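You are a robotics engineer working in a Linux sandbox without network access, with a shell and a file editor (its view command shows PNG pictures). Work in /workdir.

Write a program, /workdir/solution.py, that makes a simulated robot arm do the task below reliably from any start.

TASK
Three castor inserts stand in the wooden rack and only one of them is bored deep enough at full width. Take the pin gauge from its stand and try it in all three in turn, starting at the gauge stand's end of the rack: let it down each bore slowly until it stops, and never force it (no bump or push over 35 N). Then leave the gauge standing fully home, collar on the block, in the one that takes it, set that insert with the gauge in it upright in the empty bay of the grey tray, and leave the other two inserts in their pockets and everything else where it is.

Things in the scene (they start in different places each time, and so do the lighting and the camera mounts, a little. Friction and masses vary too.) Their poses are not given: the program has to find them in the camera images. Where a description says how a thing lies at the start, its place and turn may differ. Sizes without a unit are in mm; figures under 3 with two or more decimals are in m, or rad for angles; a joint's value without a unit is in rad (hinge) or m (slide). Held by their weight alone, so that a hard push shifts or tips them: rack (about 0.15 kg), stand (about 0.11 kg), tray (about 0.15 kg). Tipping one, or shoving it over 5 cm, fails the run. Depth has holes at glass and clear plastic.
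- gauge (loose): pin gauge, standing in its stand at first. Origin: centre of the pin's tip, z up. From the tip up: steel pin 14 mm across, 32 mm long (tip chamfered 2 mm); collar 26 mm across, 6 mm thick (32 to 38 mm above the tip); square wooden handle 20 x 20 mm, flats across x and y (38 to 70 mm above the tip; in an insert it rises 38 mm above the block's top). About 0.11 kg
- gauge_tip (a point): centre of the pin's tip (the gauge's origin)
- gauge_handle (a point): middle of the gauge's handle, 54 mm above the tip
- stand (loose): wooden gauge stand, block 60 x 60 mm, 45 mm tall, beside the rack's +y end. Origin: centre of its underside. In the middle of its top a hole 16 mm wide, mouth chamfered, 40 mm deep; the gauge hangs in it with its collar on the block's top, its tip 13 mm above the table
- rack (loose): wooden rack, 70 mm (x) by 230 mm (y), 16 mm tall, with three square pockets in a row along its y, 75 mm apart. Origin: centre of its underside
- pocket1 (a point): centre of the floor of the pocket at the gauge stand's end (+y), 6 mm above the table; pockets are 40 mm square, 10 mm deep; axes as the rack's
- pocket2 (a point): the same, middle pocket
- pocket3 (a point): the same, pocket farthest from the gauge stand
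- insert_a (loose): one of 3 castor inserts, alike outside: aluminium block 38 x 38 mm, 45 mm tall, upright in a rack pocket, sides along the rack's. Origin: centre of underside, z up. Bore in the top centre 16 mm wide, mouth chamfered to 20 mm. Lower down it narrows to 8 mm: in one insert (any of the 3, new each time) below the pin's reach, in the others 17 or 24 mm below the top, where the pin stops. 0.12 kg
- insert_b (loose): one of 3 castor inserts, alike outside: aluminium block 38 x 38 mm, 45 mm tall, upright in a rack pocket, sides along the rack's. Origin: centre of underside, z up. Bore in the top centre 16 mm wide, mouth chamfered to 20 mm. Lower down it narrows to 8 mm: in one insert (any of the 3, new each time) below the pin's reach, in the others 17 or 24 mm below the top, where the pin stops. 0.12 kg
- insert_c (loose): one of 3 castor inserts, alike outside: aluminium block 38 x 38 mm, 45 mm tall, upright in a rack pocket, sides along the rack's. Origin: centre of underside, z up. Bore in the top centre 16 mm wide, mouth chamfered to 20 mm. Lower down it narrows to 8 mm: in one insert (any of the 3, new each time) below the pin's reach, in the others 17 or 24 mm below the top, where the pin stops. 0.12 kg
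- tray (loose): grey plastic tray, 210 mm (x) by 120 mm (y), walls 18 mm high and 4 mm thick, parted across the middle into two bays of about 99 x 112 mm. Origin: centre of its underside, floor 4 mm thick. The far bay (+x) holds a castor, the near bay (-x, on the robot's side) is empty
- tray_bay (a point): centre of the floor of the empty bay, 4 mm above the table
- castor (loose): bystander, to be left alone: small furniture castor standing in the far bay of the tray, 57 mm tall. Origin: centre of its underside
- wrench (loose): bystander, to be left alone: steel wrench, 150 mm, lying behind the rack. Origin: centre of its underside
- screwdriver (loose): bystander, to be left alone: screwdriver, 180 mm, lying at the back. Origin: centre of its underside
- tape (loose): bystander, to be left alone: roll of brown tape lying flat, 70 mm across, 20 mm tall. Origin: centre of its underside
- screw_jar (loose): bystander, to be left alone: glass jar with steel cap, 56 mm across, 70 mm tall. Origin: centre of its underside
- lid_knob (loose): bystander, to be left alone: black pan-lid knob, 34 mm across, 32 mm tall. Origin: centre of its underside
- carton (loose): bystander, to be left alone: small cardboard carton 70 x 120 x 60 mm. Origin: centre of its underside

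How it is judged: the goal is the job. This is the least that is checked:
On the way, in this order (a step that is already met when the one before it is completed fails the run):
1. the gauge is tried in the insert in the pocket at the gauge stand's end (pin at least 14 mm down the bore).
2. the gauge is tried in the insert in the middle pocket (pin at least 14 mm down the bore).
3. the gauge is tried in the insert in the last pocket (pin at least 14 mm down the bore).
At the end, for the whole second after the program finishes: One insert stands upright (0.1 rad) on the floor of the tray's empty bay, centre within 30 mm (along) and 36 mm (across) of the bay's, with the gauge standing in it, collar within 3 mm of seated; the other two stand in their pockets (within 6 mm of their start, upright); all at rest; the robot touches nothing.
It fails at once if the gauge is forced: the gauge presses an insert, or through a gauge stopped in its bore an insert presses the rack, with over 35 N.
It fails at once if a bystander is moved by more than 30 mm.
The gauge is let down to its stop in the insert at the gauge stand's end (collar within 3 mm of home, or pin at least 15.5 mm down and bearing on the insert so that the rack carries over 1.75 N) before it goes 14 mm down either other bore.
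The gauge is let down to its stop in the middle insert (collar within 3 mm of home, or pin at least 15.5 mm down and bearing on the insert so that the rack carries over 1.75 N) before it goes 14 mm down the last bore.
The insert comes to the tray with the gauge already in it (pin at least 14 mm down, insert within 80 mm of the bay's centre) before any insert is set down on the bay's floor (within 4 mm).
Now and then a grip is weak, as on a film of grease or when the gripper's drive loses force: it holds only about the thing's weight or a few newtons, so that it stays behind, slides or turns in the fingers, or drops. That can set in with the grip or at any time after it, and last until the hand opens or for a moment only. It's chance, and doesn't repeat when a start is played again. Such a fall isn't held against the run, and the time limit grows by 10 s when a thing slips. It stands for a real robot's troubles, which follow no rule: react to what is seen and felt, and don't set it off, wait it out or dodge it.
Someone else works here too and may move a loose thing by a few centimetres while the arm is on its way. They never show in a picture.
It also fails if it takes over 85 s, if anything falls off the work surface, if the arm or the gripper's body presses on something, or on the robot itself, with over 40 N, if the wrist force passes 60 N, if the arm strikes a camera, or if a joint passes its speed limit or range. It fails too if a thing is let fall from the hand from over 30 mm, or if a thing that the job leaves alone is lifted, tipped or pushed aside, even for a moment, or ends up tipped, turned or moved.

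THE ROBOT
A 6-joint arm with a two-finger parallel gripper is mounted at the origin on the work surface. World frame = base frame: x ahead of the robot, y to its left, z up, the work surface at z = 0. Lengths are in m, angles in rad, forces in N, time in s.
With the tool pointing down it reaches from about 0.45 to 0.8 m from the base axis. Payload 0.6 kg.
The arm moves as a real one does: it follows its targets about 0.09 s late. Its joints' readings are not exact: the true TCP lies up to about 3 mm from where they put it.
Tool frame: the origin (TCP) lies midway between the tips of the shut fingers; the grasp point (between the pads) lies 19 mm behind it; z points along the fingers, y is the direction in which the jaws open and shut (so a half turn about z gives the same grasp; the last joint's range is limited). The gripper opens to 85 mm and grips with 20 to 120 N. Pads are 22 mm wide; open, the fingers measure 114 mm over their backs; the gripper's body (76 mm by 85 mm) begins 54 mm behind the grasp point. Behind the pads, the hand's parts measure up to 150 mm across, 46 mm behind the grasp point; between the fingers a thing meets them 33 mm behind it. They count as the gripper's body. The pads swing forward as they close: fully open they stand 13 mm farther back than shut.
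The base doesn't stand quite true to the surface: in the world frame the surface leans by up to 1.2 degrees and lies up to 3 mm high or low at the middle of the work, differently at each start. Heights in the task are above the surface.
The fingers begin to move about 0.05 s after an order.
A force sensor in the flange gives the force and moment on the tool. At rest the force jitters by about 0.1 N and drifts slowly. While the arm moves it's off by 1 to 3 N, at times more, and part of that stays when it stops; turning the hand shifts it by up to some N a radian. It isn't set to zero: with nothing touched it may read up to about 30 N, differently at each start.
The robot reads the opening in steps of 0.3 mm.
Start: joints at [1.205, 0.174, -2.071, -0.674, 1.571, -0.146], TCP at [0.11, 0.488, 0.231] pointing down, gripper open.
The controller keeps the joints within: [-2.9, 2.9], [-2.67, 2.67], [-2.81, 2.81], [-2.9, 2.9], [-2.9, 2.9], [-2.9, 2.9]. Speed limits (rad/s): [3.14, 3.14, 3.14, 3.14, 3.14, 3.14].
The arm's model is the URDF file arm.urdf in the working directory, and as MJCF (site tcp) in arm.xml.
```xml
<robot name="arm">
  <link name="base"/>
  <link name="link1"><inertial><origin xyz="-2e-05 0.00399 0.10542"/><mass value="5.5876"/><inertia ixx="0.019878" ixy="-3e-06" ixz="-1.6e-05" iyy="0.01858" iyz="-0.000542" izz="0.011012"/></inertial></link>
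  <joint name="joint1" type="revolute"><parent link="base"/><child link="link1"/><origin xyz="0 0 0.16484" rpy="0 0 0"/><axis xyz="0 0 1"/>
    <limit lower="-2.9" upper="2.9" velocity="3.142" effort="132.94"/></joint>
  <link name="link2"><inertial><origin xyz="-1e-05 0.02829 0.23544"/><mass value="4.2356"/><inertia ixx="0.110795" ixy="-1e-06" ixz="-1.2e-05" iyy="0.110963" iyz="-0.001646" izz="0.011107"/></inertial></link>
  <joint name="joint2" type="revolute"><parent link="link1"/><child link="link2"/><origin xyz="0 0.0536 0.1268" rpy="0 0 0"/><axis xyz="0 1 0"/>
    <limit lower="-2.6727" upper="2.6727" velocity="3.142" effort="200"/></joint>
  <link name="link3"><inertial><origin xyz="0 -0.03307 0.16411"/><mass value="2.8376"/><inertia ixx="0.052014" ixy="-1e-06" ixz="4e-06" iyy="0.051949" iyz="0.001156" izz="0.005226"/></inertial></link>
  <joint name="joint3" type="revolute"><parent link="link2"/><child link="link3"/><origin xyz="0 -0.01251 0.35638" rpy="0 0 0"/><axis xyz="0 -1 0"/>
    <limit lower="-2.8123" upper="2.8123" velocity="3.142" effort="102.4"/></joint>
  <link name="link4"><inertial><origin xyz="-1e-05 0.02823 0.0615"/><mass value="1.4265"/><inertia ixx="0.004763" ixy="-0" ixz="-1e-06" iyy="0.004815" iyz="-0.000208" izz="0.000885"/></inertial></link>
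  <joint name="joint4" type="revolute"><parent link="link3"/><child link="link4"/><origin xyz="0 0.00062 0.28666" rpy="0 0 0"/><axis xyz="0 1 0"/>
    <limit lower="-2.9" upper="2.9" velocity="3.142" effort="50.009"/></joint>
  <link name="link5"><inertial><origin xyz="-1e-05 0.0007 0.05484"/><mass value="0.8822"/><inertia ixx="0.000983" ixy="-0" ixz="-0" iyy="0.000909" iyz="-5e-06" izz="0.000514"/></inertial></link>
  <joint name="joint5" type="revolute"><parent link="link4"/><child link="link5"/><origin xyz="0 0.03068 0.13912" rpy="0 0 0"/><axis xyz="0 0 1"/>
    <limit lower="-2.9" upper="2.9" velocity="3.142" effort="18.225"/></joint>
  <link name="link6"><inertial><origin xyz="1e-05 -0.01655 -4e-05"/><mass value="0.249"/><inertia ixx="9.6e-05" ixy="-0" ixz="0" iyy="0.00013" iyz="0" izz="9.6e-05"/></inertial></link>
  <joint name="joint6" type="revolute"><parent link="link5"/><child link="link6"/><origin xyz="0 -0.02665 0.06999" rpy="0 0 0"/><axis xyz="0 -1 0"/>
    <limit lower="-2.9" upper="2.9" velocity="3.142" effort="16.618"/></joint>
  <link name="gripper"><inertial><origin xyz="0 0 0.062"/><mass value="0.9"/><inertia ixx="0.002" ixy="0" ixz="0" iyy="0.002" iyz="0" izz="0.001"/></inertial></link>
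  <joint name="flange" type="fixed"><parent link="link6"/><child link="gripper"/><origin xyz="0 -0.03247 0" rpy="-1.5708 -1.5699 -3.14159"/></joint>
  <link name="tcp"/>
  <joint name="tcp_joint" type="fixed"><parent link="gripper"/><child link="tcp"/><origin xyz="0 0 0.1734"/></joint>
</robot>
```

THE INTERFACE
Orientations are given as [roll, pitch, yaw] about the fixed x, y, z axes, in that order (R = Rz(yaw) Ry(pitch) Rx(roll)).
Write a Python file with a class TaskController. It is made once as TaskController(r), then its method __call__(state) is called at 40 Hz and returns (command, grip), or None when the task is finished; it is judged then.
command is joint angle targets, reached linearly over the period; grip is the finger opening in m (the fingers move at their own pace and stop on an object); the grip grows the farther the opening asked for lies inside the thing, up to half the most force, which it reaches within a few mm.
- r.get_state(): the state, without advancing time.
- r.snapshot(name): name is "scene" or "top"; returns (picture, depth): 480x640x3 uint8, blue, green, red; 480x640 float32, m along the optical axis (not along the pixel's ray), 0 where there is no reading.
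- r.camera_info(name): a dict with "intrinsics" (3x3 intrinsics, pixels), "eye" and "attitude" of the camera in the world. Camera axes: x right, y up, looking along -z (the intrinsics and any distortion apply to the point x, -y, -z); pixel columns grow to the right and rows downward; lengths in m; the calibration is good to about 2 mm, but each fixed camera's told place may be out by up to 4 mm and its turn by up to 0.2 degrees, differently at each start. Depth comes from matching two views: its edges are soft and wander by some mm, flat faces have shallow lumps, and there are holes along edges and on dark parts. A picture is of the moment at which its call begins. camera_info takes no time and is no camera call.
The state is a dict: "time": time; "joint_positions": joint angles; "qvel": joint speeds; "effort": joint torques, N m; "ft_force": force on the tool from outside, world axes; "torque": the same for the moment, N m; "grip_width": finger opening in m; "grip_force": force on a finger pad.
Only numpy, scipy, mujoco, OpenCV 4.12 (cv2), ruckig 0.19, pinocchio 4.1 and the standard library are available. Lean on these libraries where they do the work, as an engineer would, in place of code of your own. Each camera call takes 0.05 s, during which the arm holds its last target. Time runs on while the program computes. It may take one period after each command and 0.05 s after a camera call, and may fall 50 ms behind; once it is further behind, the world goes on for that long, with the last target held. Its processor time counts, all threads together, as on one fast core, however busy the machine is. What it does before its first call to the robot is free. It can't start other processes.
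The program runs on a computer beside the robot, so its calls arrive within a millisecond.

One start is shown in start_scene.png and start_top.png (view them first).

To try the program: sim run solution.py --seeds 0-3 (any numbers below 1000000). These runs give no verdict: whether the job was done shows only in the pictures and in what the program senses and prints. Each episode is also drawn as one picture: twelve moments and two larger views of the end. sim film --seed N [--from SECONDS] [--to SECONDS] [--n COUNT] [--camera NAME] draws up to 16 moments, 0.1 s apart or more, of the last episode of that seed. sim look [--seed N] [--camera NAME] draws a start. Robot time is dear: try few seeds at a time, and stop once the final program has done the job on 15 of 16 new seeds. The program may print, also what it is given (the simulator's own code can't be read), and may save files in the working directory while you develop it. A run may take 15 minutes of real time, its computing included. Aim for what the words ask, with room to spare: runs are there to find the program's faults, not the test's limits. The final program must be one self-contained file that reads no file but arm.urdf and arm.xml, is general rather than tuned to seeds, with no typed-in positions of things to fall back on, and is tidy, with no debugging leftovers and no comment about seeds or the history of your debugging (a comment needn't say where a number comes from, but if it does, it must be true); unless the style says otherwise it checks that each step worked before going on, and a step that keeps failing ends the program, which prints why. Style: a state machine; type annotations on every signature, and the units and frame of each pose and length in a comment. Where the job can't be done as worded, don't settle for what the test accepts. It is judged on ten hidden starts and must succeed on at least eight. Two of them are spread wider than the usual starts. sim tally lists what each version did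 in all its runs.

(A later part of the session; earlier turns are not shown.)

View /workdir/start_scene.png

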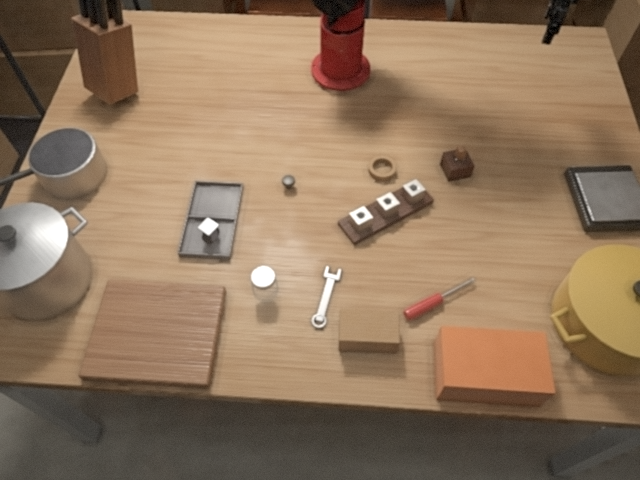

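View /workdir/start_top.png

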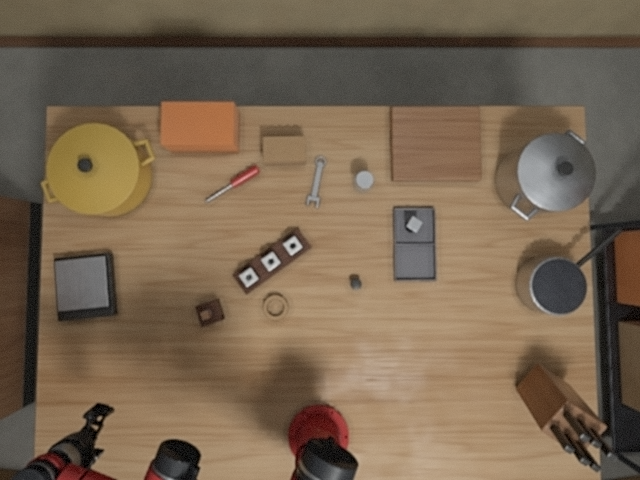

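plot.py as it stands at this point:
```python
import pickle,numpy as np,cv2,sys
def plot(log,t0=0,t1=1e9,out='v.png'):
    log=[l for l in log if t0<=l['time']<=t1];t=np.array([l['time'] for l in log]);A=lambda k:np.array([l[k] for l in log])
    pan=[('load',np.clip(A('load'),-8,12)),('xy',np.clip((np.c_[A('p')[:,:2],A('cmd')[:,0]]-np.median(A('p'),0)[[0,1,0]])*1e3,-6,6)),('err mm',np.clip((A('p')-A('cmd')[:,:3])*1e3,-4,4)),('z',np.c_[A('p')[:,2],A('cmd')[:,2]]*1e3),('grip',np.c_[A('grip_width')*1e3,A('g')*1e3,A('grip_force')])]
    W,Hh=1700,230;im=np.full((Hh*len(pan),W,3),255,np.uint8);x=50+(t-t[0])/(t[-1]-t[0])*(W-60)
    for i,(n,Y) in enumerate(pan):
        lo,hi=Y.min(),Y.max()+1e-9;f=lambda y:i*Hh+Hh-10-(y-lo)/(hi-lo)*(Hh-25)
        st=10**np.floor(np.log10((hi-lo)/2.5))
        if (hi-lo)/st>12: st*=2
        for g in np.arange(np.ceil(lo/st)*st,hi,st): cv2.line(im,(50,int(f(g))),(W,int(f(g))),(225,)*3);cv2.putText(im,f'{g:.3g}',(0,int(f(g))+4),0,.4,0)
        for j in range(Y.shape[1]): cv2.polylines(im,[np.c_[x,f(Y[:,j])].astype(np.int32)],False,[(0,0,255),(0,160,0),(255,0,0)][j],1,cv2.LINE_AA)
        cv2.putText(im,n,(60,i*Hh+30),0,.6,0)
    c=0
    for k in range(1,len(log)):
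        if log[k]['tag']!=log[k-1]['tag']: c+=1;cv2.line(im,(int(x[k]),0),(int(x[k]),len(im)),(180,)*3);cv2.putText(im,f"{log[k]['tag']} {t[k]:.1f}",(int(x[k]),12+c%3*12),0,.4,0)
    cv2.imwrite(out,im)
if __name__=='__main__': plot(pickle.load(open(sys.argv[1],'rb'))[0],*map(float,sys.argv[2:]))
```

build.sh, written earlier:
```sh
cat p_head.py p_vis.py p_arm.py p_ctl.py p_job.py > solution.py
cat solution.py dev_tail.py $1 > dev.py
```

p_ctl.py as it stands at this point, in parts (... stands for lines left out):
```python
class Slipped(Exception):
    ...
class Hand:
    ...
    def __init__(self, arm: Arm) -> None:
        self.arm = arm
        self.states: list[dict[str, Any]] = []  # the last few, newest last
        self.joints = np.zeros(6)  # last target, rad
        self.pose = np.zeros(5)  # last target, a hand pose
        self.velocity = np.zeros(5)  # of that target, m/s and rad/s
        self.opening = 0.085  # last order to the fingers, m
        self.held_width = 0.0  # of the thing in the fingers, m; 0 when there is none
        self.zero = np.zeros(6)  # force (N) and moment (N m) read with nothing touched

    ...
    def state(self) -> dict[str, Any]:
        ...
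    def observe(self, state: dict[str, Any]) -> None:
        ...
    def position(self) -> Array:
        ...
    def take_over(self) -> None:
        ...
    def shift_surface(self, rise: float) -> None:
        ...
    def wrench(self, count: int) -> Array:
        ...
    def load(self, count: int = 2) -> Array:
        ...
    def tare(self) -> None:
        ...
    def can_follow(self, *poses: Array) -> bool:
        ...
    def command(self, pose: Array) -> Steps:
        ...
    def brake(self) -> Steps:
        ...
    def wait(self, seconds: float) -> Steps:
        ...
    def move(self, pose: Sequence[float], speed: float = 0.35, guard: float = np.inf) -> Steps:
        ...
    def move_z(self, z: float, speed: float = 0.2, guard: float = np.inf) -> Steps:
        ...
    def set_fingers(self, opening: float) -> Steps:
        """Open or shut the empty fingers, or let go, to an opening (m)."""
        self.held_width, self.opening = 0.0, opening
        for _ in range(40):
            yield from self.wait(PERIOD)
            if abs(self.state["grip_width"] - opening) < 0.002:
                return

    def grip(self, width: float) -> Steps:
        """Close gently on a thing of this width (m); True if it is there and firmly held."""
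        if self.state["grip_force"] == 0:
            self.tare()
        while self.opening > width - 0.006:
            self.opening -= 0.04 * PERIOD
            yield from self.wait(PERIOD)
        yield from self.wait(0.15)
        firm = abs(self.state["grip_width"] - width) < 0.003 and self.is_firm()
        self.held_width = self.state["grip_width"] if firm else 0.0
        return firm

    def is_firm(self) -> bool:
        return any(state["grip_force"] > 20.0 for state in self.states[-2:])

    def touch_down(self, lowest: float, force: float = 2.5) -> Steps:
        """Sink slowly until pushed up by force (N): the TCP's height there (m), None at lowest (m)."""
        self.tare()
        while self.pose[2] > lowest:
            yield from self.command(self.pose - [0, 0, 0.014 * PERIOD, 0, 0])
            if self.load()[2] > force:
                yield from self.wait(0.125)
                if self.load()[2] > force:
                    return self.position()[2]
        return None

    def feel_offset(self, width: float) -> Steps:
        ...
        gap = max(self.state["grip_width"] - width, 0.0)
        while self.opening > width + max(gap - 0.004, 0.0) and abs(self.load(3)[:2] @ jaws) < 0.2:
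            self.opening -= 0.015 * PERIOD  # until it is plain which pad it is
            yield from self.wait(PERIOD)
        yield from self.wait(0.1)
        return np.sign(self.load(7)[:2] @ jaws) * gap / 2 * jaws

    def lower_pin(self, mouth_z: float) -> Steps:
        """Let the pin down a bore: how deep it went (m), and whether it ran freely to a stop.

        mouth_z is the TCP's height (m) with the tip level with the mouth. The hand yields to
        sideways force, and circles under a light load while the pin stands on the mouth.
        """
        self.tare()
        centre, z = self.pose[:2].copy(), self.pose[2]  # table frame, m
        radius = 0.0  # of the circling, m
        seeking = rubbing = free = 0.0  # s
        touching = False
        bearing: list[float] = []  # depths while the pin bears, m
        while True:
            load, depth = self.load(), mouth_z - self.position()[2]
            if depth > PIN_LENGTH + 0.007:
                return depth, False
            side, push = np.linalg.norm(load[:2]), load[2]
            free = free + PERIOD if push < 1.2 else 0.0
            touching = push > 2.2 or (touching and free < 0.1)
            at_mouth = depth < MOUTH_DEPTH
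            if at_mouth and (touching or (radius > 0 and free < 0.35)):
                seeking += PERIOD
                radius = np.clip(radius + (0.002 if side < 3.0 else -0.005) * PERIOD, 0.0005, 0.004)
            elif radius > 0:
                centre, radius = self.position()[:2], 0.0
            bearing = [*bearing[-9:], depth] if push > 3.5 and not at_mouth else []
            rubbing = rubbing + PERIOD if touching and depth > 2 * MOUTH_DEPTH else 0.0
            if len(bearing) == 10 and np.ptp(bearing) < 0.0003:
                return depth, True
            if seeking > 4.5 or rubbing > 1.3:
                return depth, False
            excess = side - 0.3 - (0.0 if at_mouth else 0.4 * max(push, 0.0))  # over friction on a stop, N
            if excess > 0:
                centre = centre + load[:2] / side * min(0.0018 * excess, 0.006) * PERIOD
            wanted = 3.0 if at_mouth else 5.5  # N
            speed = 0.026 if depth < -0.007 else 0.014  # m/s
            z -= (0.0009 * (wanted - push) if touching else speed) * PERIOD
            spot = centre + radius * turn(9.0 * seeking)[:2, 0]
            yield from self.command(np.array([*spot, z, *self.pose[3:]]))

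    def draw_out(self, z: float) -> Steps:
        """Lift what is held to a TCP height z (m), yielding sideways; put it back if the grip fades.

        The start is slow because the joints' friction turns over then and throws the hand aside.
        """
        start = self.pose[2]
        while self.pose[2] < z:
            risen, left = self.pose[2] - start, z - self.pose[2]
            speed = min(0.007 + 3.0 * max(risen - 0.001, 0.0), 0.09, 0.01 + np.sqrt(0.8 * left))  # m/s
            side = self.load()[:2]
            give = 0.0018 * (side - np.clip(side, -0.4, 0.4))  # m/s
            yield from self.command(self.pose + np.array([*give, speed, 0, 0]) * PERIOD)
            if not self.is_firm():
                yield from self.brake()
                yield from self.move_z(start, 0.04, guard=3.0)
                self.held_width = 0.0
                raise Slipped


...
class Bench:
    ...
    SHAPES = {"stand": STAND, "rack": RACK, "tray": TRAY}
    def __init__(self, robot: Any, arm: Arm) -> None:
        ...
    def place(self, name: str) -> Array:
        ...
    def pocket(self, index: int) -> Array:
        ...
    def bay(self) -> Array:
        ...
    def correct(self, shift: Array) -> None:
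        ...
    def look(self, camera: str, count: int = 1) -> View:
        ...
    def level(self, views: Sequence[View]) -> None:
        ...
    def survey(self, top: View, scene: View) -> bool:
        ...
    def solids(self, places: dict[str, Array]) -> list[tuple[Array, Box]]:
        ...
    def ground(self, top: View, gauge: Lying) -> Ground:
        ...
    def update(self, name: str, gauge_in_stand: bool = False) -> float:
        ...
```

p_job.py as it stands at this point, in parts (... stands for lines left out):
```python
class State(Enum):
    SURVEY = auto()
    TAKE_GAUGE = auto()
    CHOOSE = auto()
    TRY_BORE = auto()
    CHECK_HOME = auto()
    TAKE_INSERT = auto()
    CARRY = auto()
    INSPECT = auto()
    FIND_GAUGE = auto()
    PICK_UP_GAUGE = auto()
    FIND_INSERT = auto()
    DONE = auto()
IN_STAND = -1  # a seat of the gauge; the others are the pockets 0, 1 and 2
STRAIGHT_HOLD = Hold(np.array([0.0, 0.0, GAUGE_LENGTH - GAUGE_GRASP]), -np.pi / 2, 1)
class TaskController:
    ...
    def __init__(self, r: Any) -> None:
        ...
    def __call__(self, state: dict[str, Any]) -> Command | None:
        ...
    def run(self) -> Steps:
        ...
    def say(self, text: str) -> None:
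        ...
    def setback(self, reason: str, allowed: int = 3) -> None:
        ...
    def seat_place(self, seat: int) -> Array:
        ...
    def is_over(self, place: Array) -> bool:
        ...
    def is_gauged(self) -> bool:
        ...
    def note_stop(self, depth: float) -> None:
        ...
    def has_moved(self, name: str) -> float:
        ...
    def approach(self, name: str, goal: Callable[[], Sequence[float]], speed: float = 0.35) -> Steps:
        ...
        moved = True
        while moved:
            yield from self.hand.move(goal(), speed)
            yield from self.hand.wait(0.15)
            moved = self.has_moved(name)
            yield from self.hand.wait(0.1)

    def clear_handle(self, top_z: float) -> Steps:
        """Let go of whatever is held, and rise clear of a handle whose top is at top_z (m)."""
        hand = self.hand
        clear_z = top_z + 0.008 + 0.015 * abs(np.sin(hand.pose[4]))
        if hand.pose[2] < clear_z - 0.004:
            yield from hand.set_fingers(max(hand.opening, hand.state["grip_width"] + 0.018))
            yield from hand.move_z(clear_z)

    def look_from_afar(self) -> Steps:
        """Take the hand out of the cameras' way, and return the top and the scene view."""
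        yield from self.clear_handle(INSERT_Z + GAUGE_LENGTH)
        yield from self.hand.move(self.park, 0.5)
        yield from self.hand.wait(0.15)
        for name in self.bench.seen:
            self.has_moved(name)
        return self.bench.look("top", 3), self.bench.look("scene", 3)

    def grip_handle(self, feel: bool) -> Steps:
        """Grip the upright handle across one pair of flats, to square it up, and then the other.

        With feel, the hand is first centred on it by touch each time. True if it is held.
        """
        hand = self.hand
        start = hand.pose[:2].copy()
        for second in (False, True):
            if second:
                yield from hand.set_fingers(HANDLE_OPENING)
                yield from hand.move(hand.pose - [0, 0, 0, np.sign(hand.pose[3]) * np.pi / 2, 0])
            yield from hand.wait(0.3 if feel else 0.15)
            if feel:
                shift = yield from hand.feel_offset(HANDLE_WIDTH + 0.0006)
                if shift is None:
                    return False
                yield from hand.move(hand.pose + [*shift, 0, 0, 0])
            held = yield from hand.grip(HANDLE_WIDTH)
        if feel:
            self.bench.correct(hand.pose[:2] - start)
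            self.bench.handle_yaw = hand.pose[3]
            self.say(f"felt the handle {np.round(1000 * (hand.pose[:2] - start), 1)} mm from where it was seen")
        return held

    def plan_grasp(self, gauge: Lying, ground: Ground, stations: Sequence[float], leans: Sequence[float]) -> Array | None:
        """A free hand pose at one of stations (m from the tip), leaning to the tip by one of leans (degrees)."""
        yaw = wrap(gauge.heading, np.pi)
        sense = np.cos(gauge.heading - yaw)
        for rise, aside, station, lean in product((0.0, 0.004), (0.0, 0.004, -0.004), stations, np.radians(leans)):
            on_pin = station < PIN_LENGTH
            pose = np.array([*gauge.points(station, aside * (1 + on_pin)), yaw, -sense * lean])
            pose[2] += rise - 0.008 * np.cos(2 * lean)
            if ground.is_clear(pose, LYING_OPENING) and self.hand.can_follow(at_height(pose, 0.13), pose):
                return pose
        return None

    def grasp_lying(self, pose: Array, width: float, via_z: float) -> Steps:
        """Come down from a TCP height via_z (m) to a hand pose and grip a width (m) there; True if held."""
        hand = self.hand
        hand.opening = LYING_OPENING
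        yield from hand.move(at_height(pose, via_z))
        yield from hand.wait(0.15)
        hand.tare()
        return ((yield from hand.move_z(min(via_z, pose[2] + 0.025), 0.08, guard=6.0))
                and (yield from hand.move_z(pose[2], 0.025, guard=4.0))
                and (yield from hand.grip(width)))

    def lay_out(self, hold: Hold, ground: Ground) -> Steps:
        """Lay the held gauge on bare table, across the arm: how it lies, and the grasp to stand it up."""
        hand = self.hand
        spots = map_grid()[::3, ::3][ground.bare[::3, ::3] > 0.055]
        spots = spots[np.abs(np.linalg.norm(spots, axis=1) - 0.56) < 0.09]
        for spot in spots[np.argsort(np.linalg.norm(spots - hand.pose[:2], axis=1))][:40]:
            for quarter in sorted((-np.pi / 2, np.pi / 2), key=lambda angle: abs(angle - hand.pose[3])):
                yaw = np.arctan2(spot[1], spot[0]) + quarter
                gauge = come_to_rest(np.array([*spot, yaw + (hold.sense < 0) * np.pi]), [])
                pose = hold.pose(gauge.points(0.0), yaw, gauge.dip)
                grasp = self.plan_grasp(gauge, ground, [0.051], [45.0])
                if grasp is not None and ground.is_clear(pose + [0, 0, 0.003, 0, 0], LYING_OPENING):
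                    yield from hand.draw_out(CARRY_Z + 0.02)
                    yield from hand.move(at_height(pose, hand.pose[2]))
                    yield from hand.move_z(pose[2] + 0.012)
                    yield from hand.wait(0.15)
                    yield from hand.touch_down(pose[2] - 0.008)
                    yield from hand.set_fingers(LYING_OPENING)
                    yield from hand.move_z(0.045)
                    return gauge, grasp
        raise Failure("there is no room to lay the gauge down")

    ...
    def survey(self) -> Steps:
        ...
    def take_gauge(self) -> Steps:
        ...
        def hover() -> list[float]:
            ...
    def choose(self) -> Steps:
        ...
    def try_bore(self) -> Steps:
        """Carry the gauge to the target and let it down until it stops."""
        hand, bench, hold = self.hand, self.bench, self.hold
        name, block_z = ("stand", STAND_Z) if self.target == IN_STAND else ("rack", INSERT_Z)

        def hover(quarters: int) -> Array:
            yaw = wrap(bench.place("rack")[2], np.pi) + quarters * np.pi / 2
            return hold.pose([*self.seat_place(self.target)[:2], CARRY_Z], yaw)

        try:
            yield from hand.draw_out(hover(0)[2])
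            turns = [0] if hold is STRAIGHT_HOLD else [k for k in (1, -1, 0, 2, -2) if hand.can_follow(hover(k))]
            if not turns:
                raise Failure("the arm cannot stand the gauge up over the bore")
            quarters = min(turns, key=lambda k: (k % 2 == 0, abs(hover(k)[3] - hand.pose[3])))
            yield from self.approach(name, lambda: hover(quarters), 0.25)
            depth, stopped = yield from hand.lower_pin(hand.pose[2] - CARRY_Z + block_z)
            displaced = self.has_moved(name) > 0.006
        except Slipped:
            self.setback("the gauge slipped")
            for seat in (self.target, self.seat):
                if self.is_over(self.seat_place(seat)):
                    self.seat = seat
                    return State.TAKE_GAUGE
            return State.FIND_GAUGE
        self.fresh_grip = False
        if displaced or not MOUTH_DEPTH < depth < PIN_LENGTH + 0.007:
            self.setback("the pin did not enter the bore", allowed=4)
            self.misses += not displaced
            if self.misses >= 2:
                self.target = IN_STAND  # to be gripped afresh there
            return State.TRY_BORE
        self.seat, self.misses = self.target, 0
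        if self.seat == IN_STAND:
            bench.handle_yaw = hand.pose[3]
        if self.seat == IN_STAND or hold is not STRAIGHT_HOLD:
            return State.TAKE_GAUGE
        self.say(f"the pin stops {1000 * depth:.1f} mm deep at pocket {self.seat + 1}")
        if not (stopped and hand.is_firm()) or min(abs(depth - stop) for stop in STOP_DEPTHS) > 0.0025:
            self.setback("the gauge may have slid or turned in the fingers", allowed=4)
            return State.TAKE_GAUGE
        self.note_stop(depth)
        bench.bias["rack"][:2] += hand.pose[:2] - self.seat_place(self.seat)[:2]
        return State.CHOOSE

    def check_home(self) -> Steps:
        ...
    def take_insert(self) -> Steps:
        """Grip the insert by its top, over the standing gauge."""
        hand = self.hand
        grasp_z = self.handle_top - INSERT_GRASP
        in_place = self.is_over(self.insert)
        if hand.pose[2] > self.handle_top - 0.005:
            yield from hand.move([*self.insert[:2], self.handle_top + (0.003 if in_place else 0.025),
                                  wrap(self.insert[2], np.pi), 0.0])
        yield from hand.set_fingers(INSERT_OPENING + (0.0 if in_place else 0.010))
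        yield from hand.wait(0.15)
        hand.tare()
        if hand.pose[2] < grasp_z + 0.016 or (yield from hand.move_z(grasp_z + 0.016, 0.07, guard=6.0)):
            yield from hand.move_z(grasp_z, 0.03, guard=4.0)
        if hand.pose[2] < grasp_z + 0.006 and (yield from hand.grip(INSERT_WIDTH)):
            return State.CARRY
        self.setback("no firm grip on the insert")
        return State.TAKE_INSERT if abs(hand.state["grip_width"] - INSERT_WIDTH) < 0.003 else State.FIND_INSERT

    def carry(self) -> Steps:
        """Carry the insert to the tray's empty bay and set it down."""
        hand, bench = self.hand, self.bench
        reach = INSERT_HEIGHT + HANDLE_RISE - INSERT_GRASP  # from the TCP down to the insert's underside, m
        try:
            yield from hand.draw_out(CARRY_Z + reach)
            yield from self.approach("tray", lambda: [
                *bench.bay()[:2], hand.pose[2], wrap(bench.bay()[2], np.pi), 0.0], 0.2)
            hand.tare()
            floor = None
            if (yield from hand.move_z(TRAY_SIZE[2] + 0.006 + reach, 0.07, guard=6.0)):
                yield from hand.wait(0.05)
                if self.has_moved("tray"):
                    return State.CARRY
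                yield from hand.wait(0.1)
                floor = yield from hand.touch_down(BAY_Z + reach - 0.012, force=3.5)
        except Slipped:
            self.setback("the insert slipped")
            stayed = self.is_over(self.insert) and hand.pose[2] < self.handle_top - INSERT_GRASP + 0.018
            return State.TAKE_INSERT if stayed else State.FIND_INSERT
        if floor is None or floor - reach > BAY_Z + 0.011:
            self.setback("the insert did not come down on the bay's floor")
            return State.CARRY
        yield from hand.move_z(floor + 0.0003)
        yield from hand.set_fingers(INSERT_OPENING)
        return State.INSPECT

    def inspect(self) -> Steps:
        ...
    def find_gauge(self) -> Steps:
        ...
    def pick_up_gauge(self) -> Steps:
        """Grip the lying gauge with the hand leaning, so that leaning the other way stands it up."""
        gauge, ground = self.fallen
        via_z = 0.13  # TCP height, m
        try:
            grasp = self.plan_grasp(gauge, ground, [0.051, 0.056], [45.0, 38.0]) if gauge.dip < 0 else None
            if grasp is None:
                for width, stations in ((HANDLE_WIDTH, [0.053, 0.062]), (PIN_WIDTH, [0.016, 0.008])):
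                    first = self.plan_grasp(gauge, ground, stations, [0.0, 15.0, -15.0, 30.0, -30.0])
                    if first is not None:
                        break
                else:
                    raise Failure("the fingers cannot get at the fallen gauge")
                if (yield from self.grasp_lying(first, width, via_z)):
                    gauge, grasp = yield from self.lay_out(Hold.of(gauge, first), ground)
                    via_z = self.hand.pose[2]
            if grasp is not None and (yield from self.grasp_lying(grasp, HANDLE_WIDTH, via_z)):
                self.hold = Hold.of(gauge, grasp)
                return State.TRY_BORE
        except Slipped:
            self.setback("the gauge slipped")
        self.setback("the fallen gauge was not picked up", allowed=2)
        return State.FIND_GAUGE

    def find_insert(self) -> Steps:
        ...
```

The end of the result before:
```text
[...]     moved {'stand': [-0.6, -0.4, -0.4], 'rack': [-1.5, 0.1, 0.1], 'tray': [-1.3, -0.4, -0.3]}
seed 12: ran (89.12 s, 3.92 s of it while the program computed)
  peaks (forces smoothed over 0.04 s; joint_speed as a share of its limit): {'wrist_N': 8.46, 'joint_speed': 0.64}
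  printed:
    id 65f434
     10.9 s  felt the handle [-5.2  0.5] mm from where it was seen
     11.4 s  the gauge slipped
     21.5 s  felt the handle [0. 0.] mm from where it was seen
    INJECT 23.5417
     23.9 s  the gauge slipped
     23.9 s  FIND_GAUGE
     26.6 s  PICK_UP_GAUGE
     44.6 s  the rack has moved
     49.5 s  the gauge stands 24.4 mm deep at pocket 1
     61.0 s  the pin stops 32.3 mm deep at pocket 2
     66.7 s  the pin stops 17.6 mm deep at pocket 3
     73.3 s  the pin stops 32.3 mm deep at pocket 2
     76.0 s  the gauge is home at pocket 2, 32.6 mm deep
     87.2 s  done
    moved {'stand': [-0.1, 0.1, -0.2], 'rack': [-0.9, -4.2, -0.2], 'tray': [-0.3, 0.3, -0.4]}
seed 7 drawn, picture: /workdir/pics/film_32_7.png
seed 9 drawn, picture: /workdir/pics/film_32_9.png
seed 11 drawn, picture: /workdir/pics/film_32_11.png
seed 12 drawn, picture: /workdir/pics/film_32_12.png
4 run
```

```bash
cd /workdir; python plot.py data/run_65f434.pkl 23.5 56; cp v.png v2.png; python plot.py data/run_4c0b80.pkl 15 57
```

View /workdir/v2.png

View /workdir/v.png

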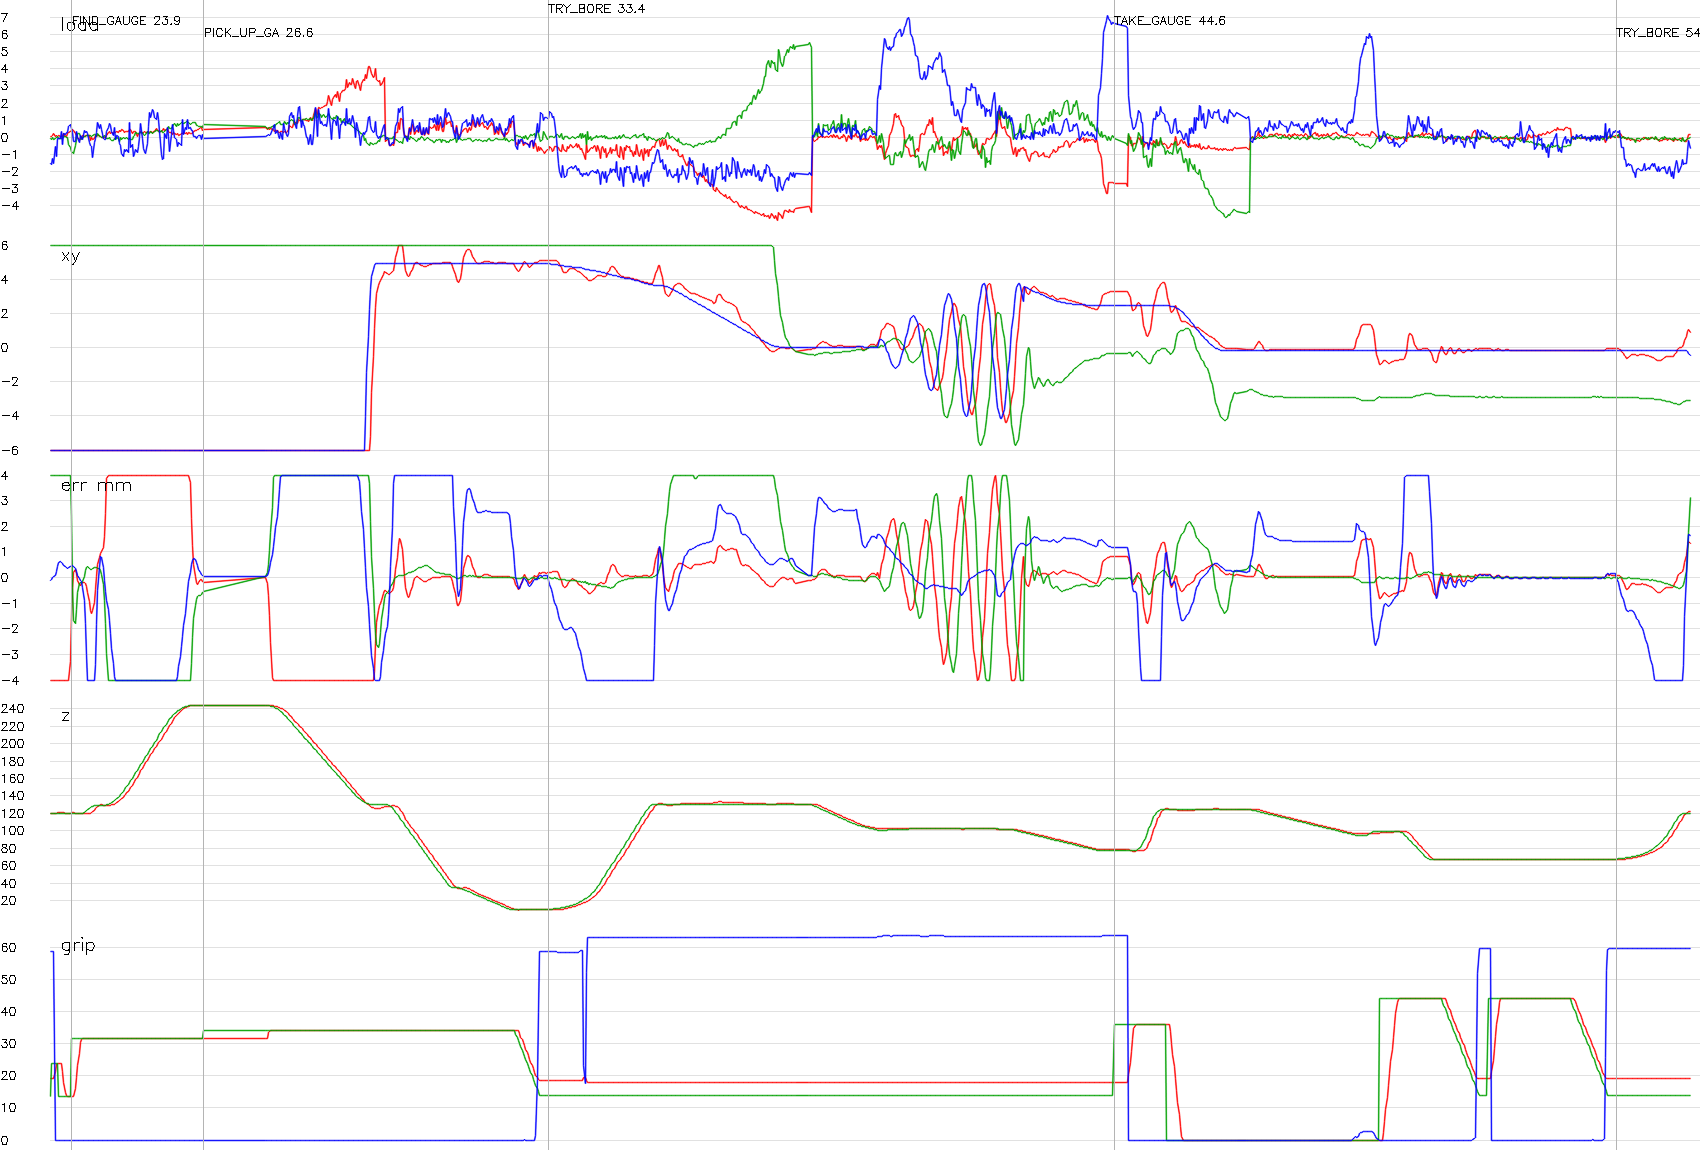

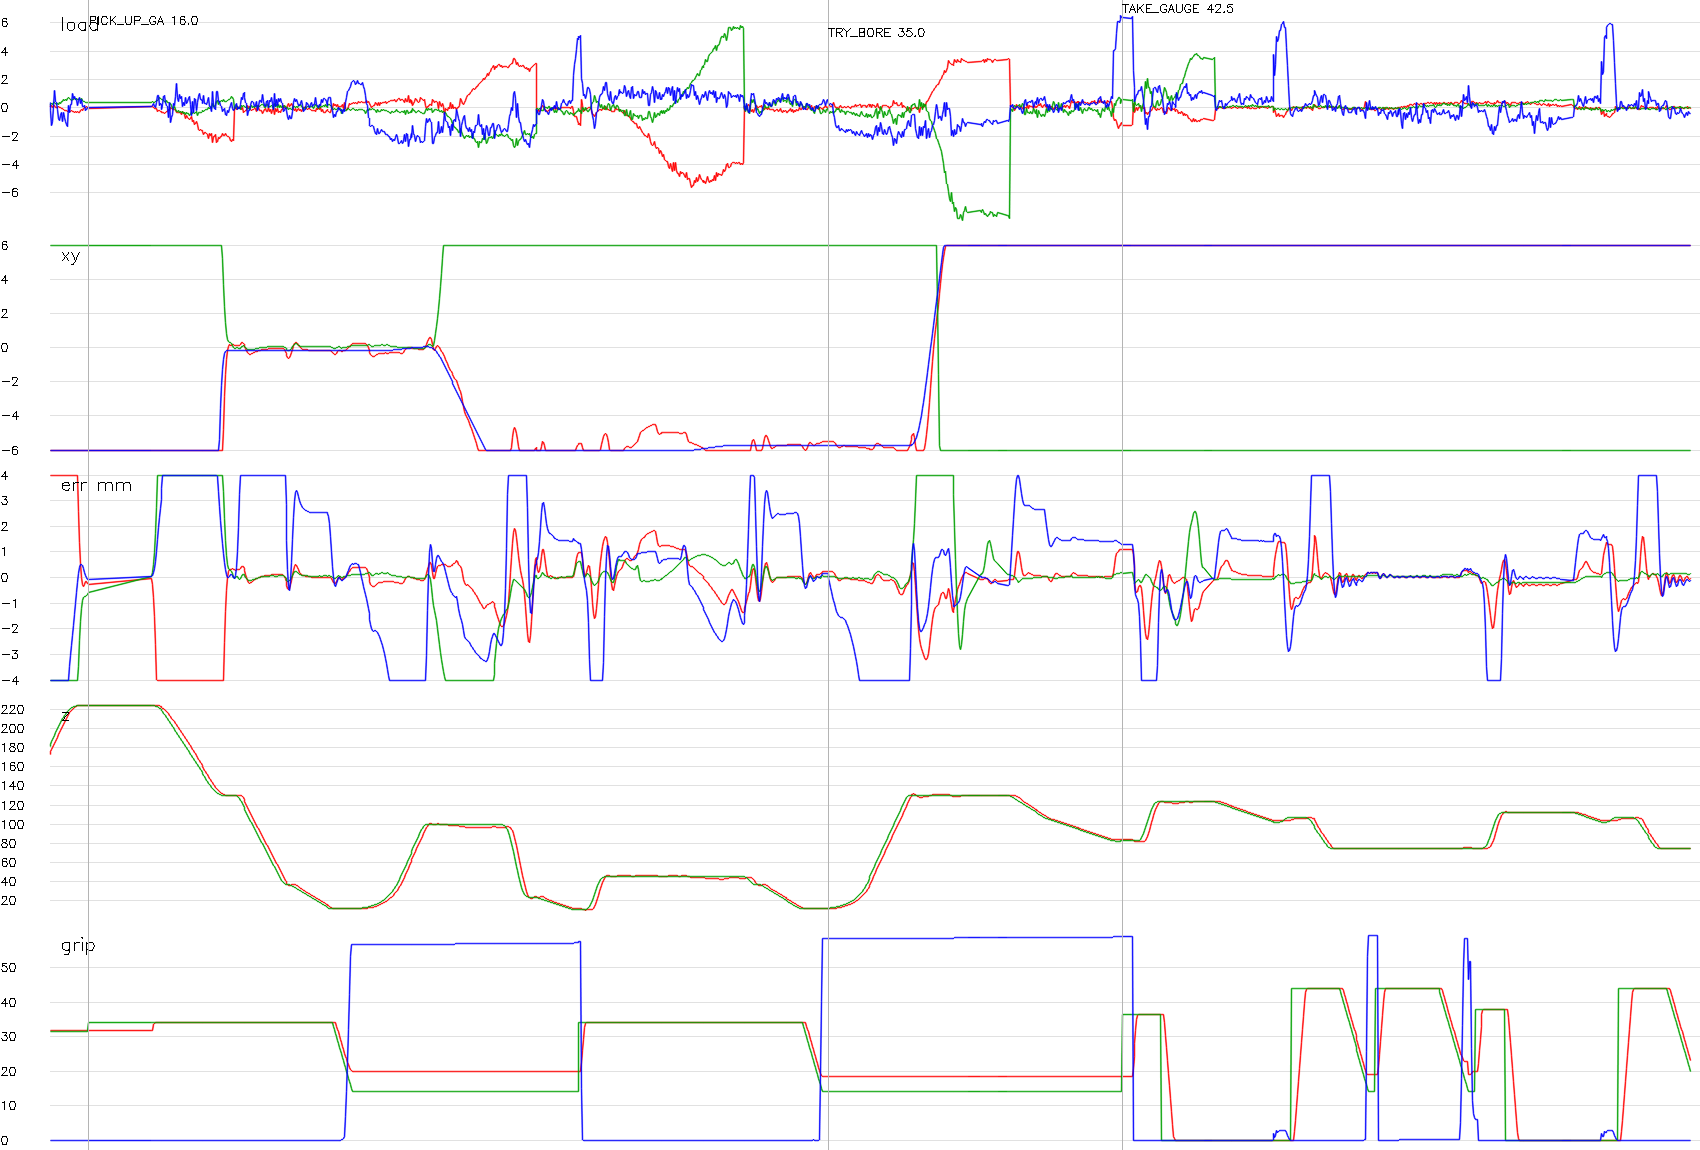

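```bash
cd /workdir; python - <<'E'
def rep(s,a,b):
    assert a in s,a
    return s.replace(a,b)
s=open('p_ctl.py').read()
a=s.index('    def grip(self');b=s.index('    def is_firm')
s=s[:a]+'''    def grip(self, width: float) -> Steps:
        """Close gently on a thing of this width (m); True if it is there and firmly held."""
        if self.state["grip_force"] == 0:
            self.tare()
        while self.opening > width - 0.006:
            self.opening -= (0.09 if self.opening > width + 0.009 else 0.045) * PERIOD
            yield from self.wait(PERIOD)
        yield from self.wait(0.1)
        firm = abs(self.state["grip_width"] - width) < 0.0035 and self.is_firm()
        self.held_width = self.state["grip_width"] if firm else 0.0
        self.resting = True
        return firm

    def regrip(self, width: float) -> Steps:
        """Let go of a resting thing of this width (m) and grip it again; as grip."""
        yield from self.set_fingers(width + 0.008)
        return (yield from self.grip(width))

'''+s[b:]
s=rep(s,"        self.zero = np.zeros(6)","        self.resting = False  # whether that thing would stay where it is if let go\n        self.zero = np.zeros(6)")
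s=rep(s,"[0, 0, 0.014 * PERIOD, 0, 0]","[0, 0, 0.018 * PERIOD, 0, 0]")
a=s.index('    def lower_pin');b=s.index('\n\n# ------',a)
s=s[:a]+'''    def lower_pin(self, mouth_z: float) -> Steps:
        """Let the pin down a bore: how deep it went (m), and whether it ran freely to a stop.

        mouth_z is the TCP's height (m) with the tip level with the mouth. The hand yields to
        sideways force, and while the pin stands on the block it spirals out under a light load.
        """
        self.tare()
        centre, z = self.pose[:2].copy(), self.pose[2]  # table frame, m
        radius = angle = 0.0  # of the spiral, m and rad
        seeking = rubbing = 0.0  # s
        touching = False
        bearing: list[float] = []  # depths while the pin bears, m
        while True:
            load, position = self.load(), self.position()
            depth, side, push = mouth_z - position[2], np.linalg.norm(load[:2]), load[2]
            at_mouth = depth < MOUTH_DEPTH
            touching = push > (1.6 if touching else 2.4)
            if at_mouth and touching:
                seeking += PERIOD
                radius = np.clip(radius + (0.003 if side < 0.5 * push else -0.003) * PERIOD, 0.0003, 0.006)
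                angle += min(8.0, 0.02 / radius) * PERIOD
            elif radius > 0:  # the pin has dropped into the chamfer
                centre, radius = position[:2], 0.0
            bearing = [*bearing[-9:], depth] if push > 3.5 and not at_mouth else []
            rubbing = rubbing + PERIOD if touching and depth > 2 * MOUTH_DEPTH else 0.0
            stopped = len(bearing) == 10 and np.ptp(bearing) < 0.0003
            if stopped or seeking > 4.5 or rubbing > 1.3 or depth > BOTTOMLESS_DEPTH:
                self.resting = MOUTH_DEPTH < depth < BOTTOMLESS_DEPTH
                return depth, stopped
            excess = side - 0.25 - (0.15 if at_mouth else 0.4) * max(push, 0.0)  # over friction, N
            if excess > 0:
                centre = centre + load[:2] / side * min(0.002 * excess, 0.006) * PERIOD
            speed = np.interp(depth, [-0.013, -0.007], [0.040, 0.015])  # m/s
            z -= (0.0009 * (5.0 - push) if touching else speed) * PERIOD
            yield from self.command(np.array([*(centre + radius * turn(angle)[:2, 0]), z, *self.pose[3:]]))

    def draw_out(self, z: float) -> Steps:
        """Lift what is held to a TCP height z (m), yielding sideways; False if the grip fades on the way.

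        The start is slow because the joints' friction turns over then and throws the hand aside.
        """
        start = self.pose[2]
        while self.pose[2] < z:
            risen, left = self.pose[2] - start, z - self.pose[2]
            speed = min(0.008 + 4.0 * max(risen - 0.0015, 0.0), 0.14, 0.01 + np.sqrt(1.2 * left))  # m/s
            side = self.load()[:2]
            give = 0.0018 * (side - np.clip(side, -0.4, 0.4))  # m/s
            yield from self.command(self.pose + np.array([*give, speed, 0, 0]) * PERIOD)
            if self.resting and not self.is_firm():
                yield from self.brake()
                return False
        self.resting = False
        return True
'''+s[b:]
open('p_ctl.py','w').write(s)
s=open('p_head.py').read();s=rep(s,"CARRY_Z =","BOTTOMLESS_DEPTH = 0.039  # a pin that gets this far down is in no bore\nCARRY_Z =");open('p_head.py','w').write(s)

s=open('p_job.py').read()
s=rep(s,'''    def clear_handle''','''    def grip(self, width: float) -> Steps:
        """Grip a thing of this width (m), a second time if it is there but weakly held; True if held."""
        if (yield from self.hand.grip(width)):
            return True
        return abs(self.hand.state["grip_width"] - width) < 0.005 and (yield from self.hand.regrip(width))

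    def lift(self, z: float) -> Steps:
        """Lift what is held to a TCP height z (m); if the grip fades, put it back and grip it anew."""
        hand = self.hand
        start_z, width = hand.pose[2], hand.held_width
        while not (yield from hand.draw_out(z)):
            self.setback("the grip has gone weak", allowed=5)
            yield from hand.move_z(start_z, 0.04, guard=4.0)
            if hand.pose[2] > start_z + 0.003 or not (yield from hand.regrip(width)):
                hand.held_width = 0.0
                raise Slipped

    def clear_handle''')
s=s.replace("yield from hand.draw_out(hover","yield from self.lift(hover").replace("yield from hand.draw_out(CARRY_Z","yield from self.lift(CARRY_Z")
s=rep(s,"held = yield from hand.grip(HANDLE_WIDTH)","held = yield from (self.grip if second else hand.grip)(HANDLE_WIDTH)")
s=rep(s,"and (yield from hand.grip(width)))","and (yield from self.grip(width)))")
s=rep(s,"(yield from hand.grip(INSERT_WIDTH))","(yield from self.grip(INSERT_WIDTH))")
s=rep(s,"if displaced or not MOUTH_DEPTH < depth < PIN_LENGTH + 0.007:","if displaced or not hand.resting:\n            hand.resting = False")
s=rep(s,'''        yaw = wrap(gauge.heading, np.pi)
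        sense = np.cos(gauge.heading - yaw)
        for rise, aside, station, lean in product((0.0, 0.004), (0.0, 0.004, -0.004), stations, np.radians(leans)):
''','''        nearest = self.hand.pose[3] + wrap(gauge.heading - self.hand.pose[3], np.pi)
        yaw = nearest if abs(nearest - np.arctan2(gauge.collar[1], gauge.collar[0])) < 2.0 else wrap(nearest, np.pi)
        sense = np.cos(gauge.heading - yaw)
        for rise, aside, station, lean in product((0.0, 0.004), (0.0, 0.004, -0.004), stations, np.radians(leans)):
''')
s=rep(s,'self.bench.look("top", 3), self.bench.look("scene", 3)','self.bench.look("top", 2), self.bench.look("scene", 2)')
s=rep(s,"pose[2] + 0.025), 0.08, guard=6.0","pose[2] + 0.018), 0.11, guard=6.0")
s=rep(s,"yield from hand.move(at_height(pose, via_z))","yield from hand.move(at_height(pose, via_z), 0.5)")
s=s.replace("via_z = 0.13  #","via_z = 0.11  #").replace("at_height(pose, 0.13)","at_height(pose, 0.11)")
open('p_job.py','w').write(s)
E
cat > inj_aim.py <<'E'
def hook(s):
    rng=np.random.default_rng(int(s.id,16)); lp=s.hand.lower_pin
    def lower(m):
        a=rng.uniform(0,6.28); d=rng.uniform(.003,.008); p0=s.hand.pose.copy()
        yield from s.hand.move(p0+[d*np.cos(a),d*np.sin(a),0,0,0]); yield from s.hand.wait(.3); t=s.hand.state['time']
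        r=yield from lp(m)
        v=Bench.look(s.bench,'scene',1)
        print(f'  aim off {d*1e3:.1f} dir {a*57:.0f} took {s.hand.state["time"]-t:.1f} end',((s.hand.pose-p0)[:2]*1e3).round(1),'rack',((refine(v,RACK,s.bench.seen['rack'])-s.pics[2][9]['rack'])*[1e3,1e3,57]).round(1))
        return r
    s.hand.lower_pin=lower
E
sh build.sh inj_aim.py; sim run dev.py --seeds 13-15 | grep -v drawn
```

```text
seed 13: ran (63.08 s, 2.91 s of it while the program computed)
  peaks (forces smoothed over 0.04 s; joint_speed as a share of its limit): {'wrist_N': 8.9, 'joint_speed': 0.64}
  printed:
    id fdd528
     10.3 s  felt the handle [-3.4 -0.4] mm from where it was seen
     10.5 s  the grip has gone weak
      aim off 5.5 dir 357 took 4.3 end [-0.4  1.8] rack [-0.1 -0.1  0.2]
     19.0 s  the pin stops 24.3 mm deep at pocket 1
      aim off 7.5 dir 20 took 5.2 end [ 2.2 -0.6] rack [0.1 0.2 0.3]
     27.4 s  the pin stops 32.1 mm deep at pocket 2
      aim off 6.6 dir 194 took 4.8 end [-1.6 -2.5] rack [0.2 0.4 0.3]
     35.4 s  the pin stops 17.5 mm deep at pocket 3
      aim off 7.3 dir 64 took 5.2 end [-1.1  2.9] rack [-0.1 -0.1  0.1]
     43.7 s  the pin stops 32.1 mm deep at pocket 2
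     46.1 s  the gauge is home at pocket 2, 32.4 mm deep
     54.8 s  the tray has moved
     61.1 s  done
    moved {'stand': [-0.5, 0.0, -0.6], 'rack': [-0.5, 0.2, 0.0], 'tray': [-1.4, 1.2, -0.7]}
seed 14: ran (56.96 s, 2.66 s of it while the program computed)
  peaks (forces smoothed over 0.04 s; joint_speed as a share of its limit): {'wrist_N': 11.13, 'joint_speed': 0.64}
  printed:
    id 807ace
     10.1 s  felt the handle [ 0.5 -1.6] mm from where it was seen
      aim off 6.3 dir 110 took 4.8 end [-1.9  1.4] rack [-0.1  0.1  0.1]
     18.7 s  the pin stops 24.1 mm deep at pocket 1
      aim off 7.4 dir 243 took 5.9 end [ 1.8 -2.6] rack [-0.7  0.3  0.4]
     27.8 s  the pin stops 31.9 mm deep at pocket 2
      aim off 3.9 dir 11 took 3.8 end [-0.1  3.1] rack [-0.7  0.1  0.4]
     34.8 s  the pin stops 17.1 mm deep at pocket 3
      aim off 5.4 dir 241 took 3.5 end [-1.3 -3.5] rack [-0.8  0.4  0.4]
     41.5 s  the rack has moved
     41.5 s  the pin stops 31.8 mm deep at pocket 2
     44.1 s  the gauge is home at pocket 2, 31.9 mm deep
     55.1 s  done
    moved {'stand': [0.1, 0.6, -0.1], 'rack': [-0.5, 0.4, 0.3], 'tray': [-0.5, -0.1, -0.1]}
seed 15: ran (48.76 s, 2.56 s of it while the program computed)
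  peaks (forces smoothed over 0.04 s; joint_speed as a share of its limit): {'wrist_N': 9.46, 'joint_speed': 0.64}
  printed:
    id b2766a
     10.8 s  felt the handle [-2.8 -1.3] mm from where it was seen
      aim off 4.9 dir 176 took 3.8 end [-2.8 -0.4] rack [-0.4 -0.2  0.3]
     18.0 s  the pin stops 23.8 mm deep at pocket 1
     20.3 s  the rack has moved
      aim off 6.3 dir 133 took 4.6 end [2.1 1.8] rack [-1.2 -0.8  0.5]
     26.4 s  the pin stops 16.6 mm deep at pocket 2
      aim off 6.0 dir 326 took 4.6 end [2.7 0.8] rack [-1.2 -0.8  0.5]
     34.3 s  the pin stops 31.3 mm deep at pocket 3
     36.6 s  the gauge is home at pocket 3, 31.6 mm deep
     46.9 s  done
    moved {'stand': [-0.3, -0.0, -0.0], 'rack': [-0.6, -0.5, 0.7], 'tray': [0.1, 0.4, -0.3]}
3 run
```

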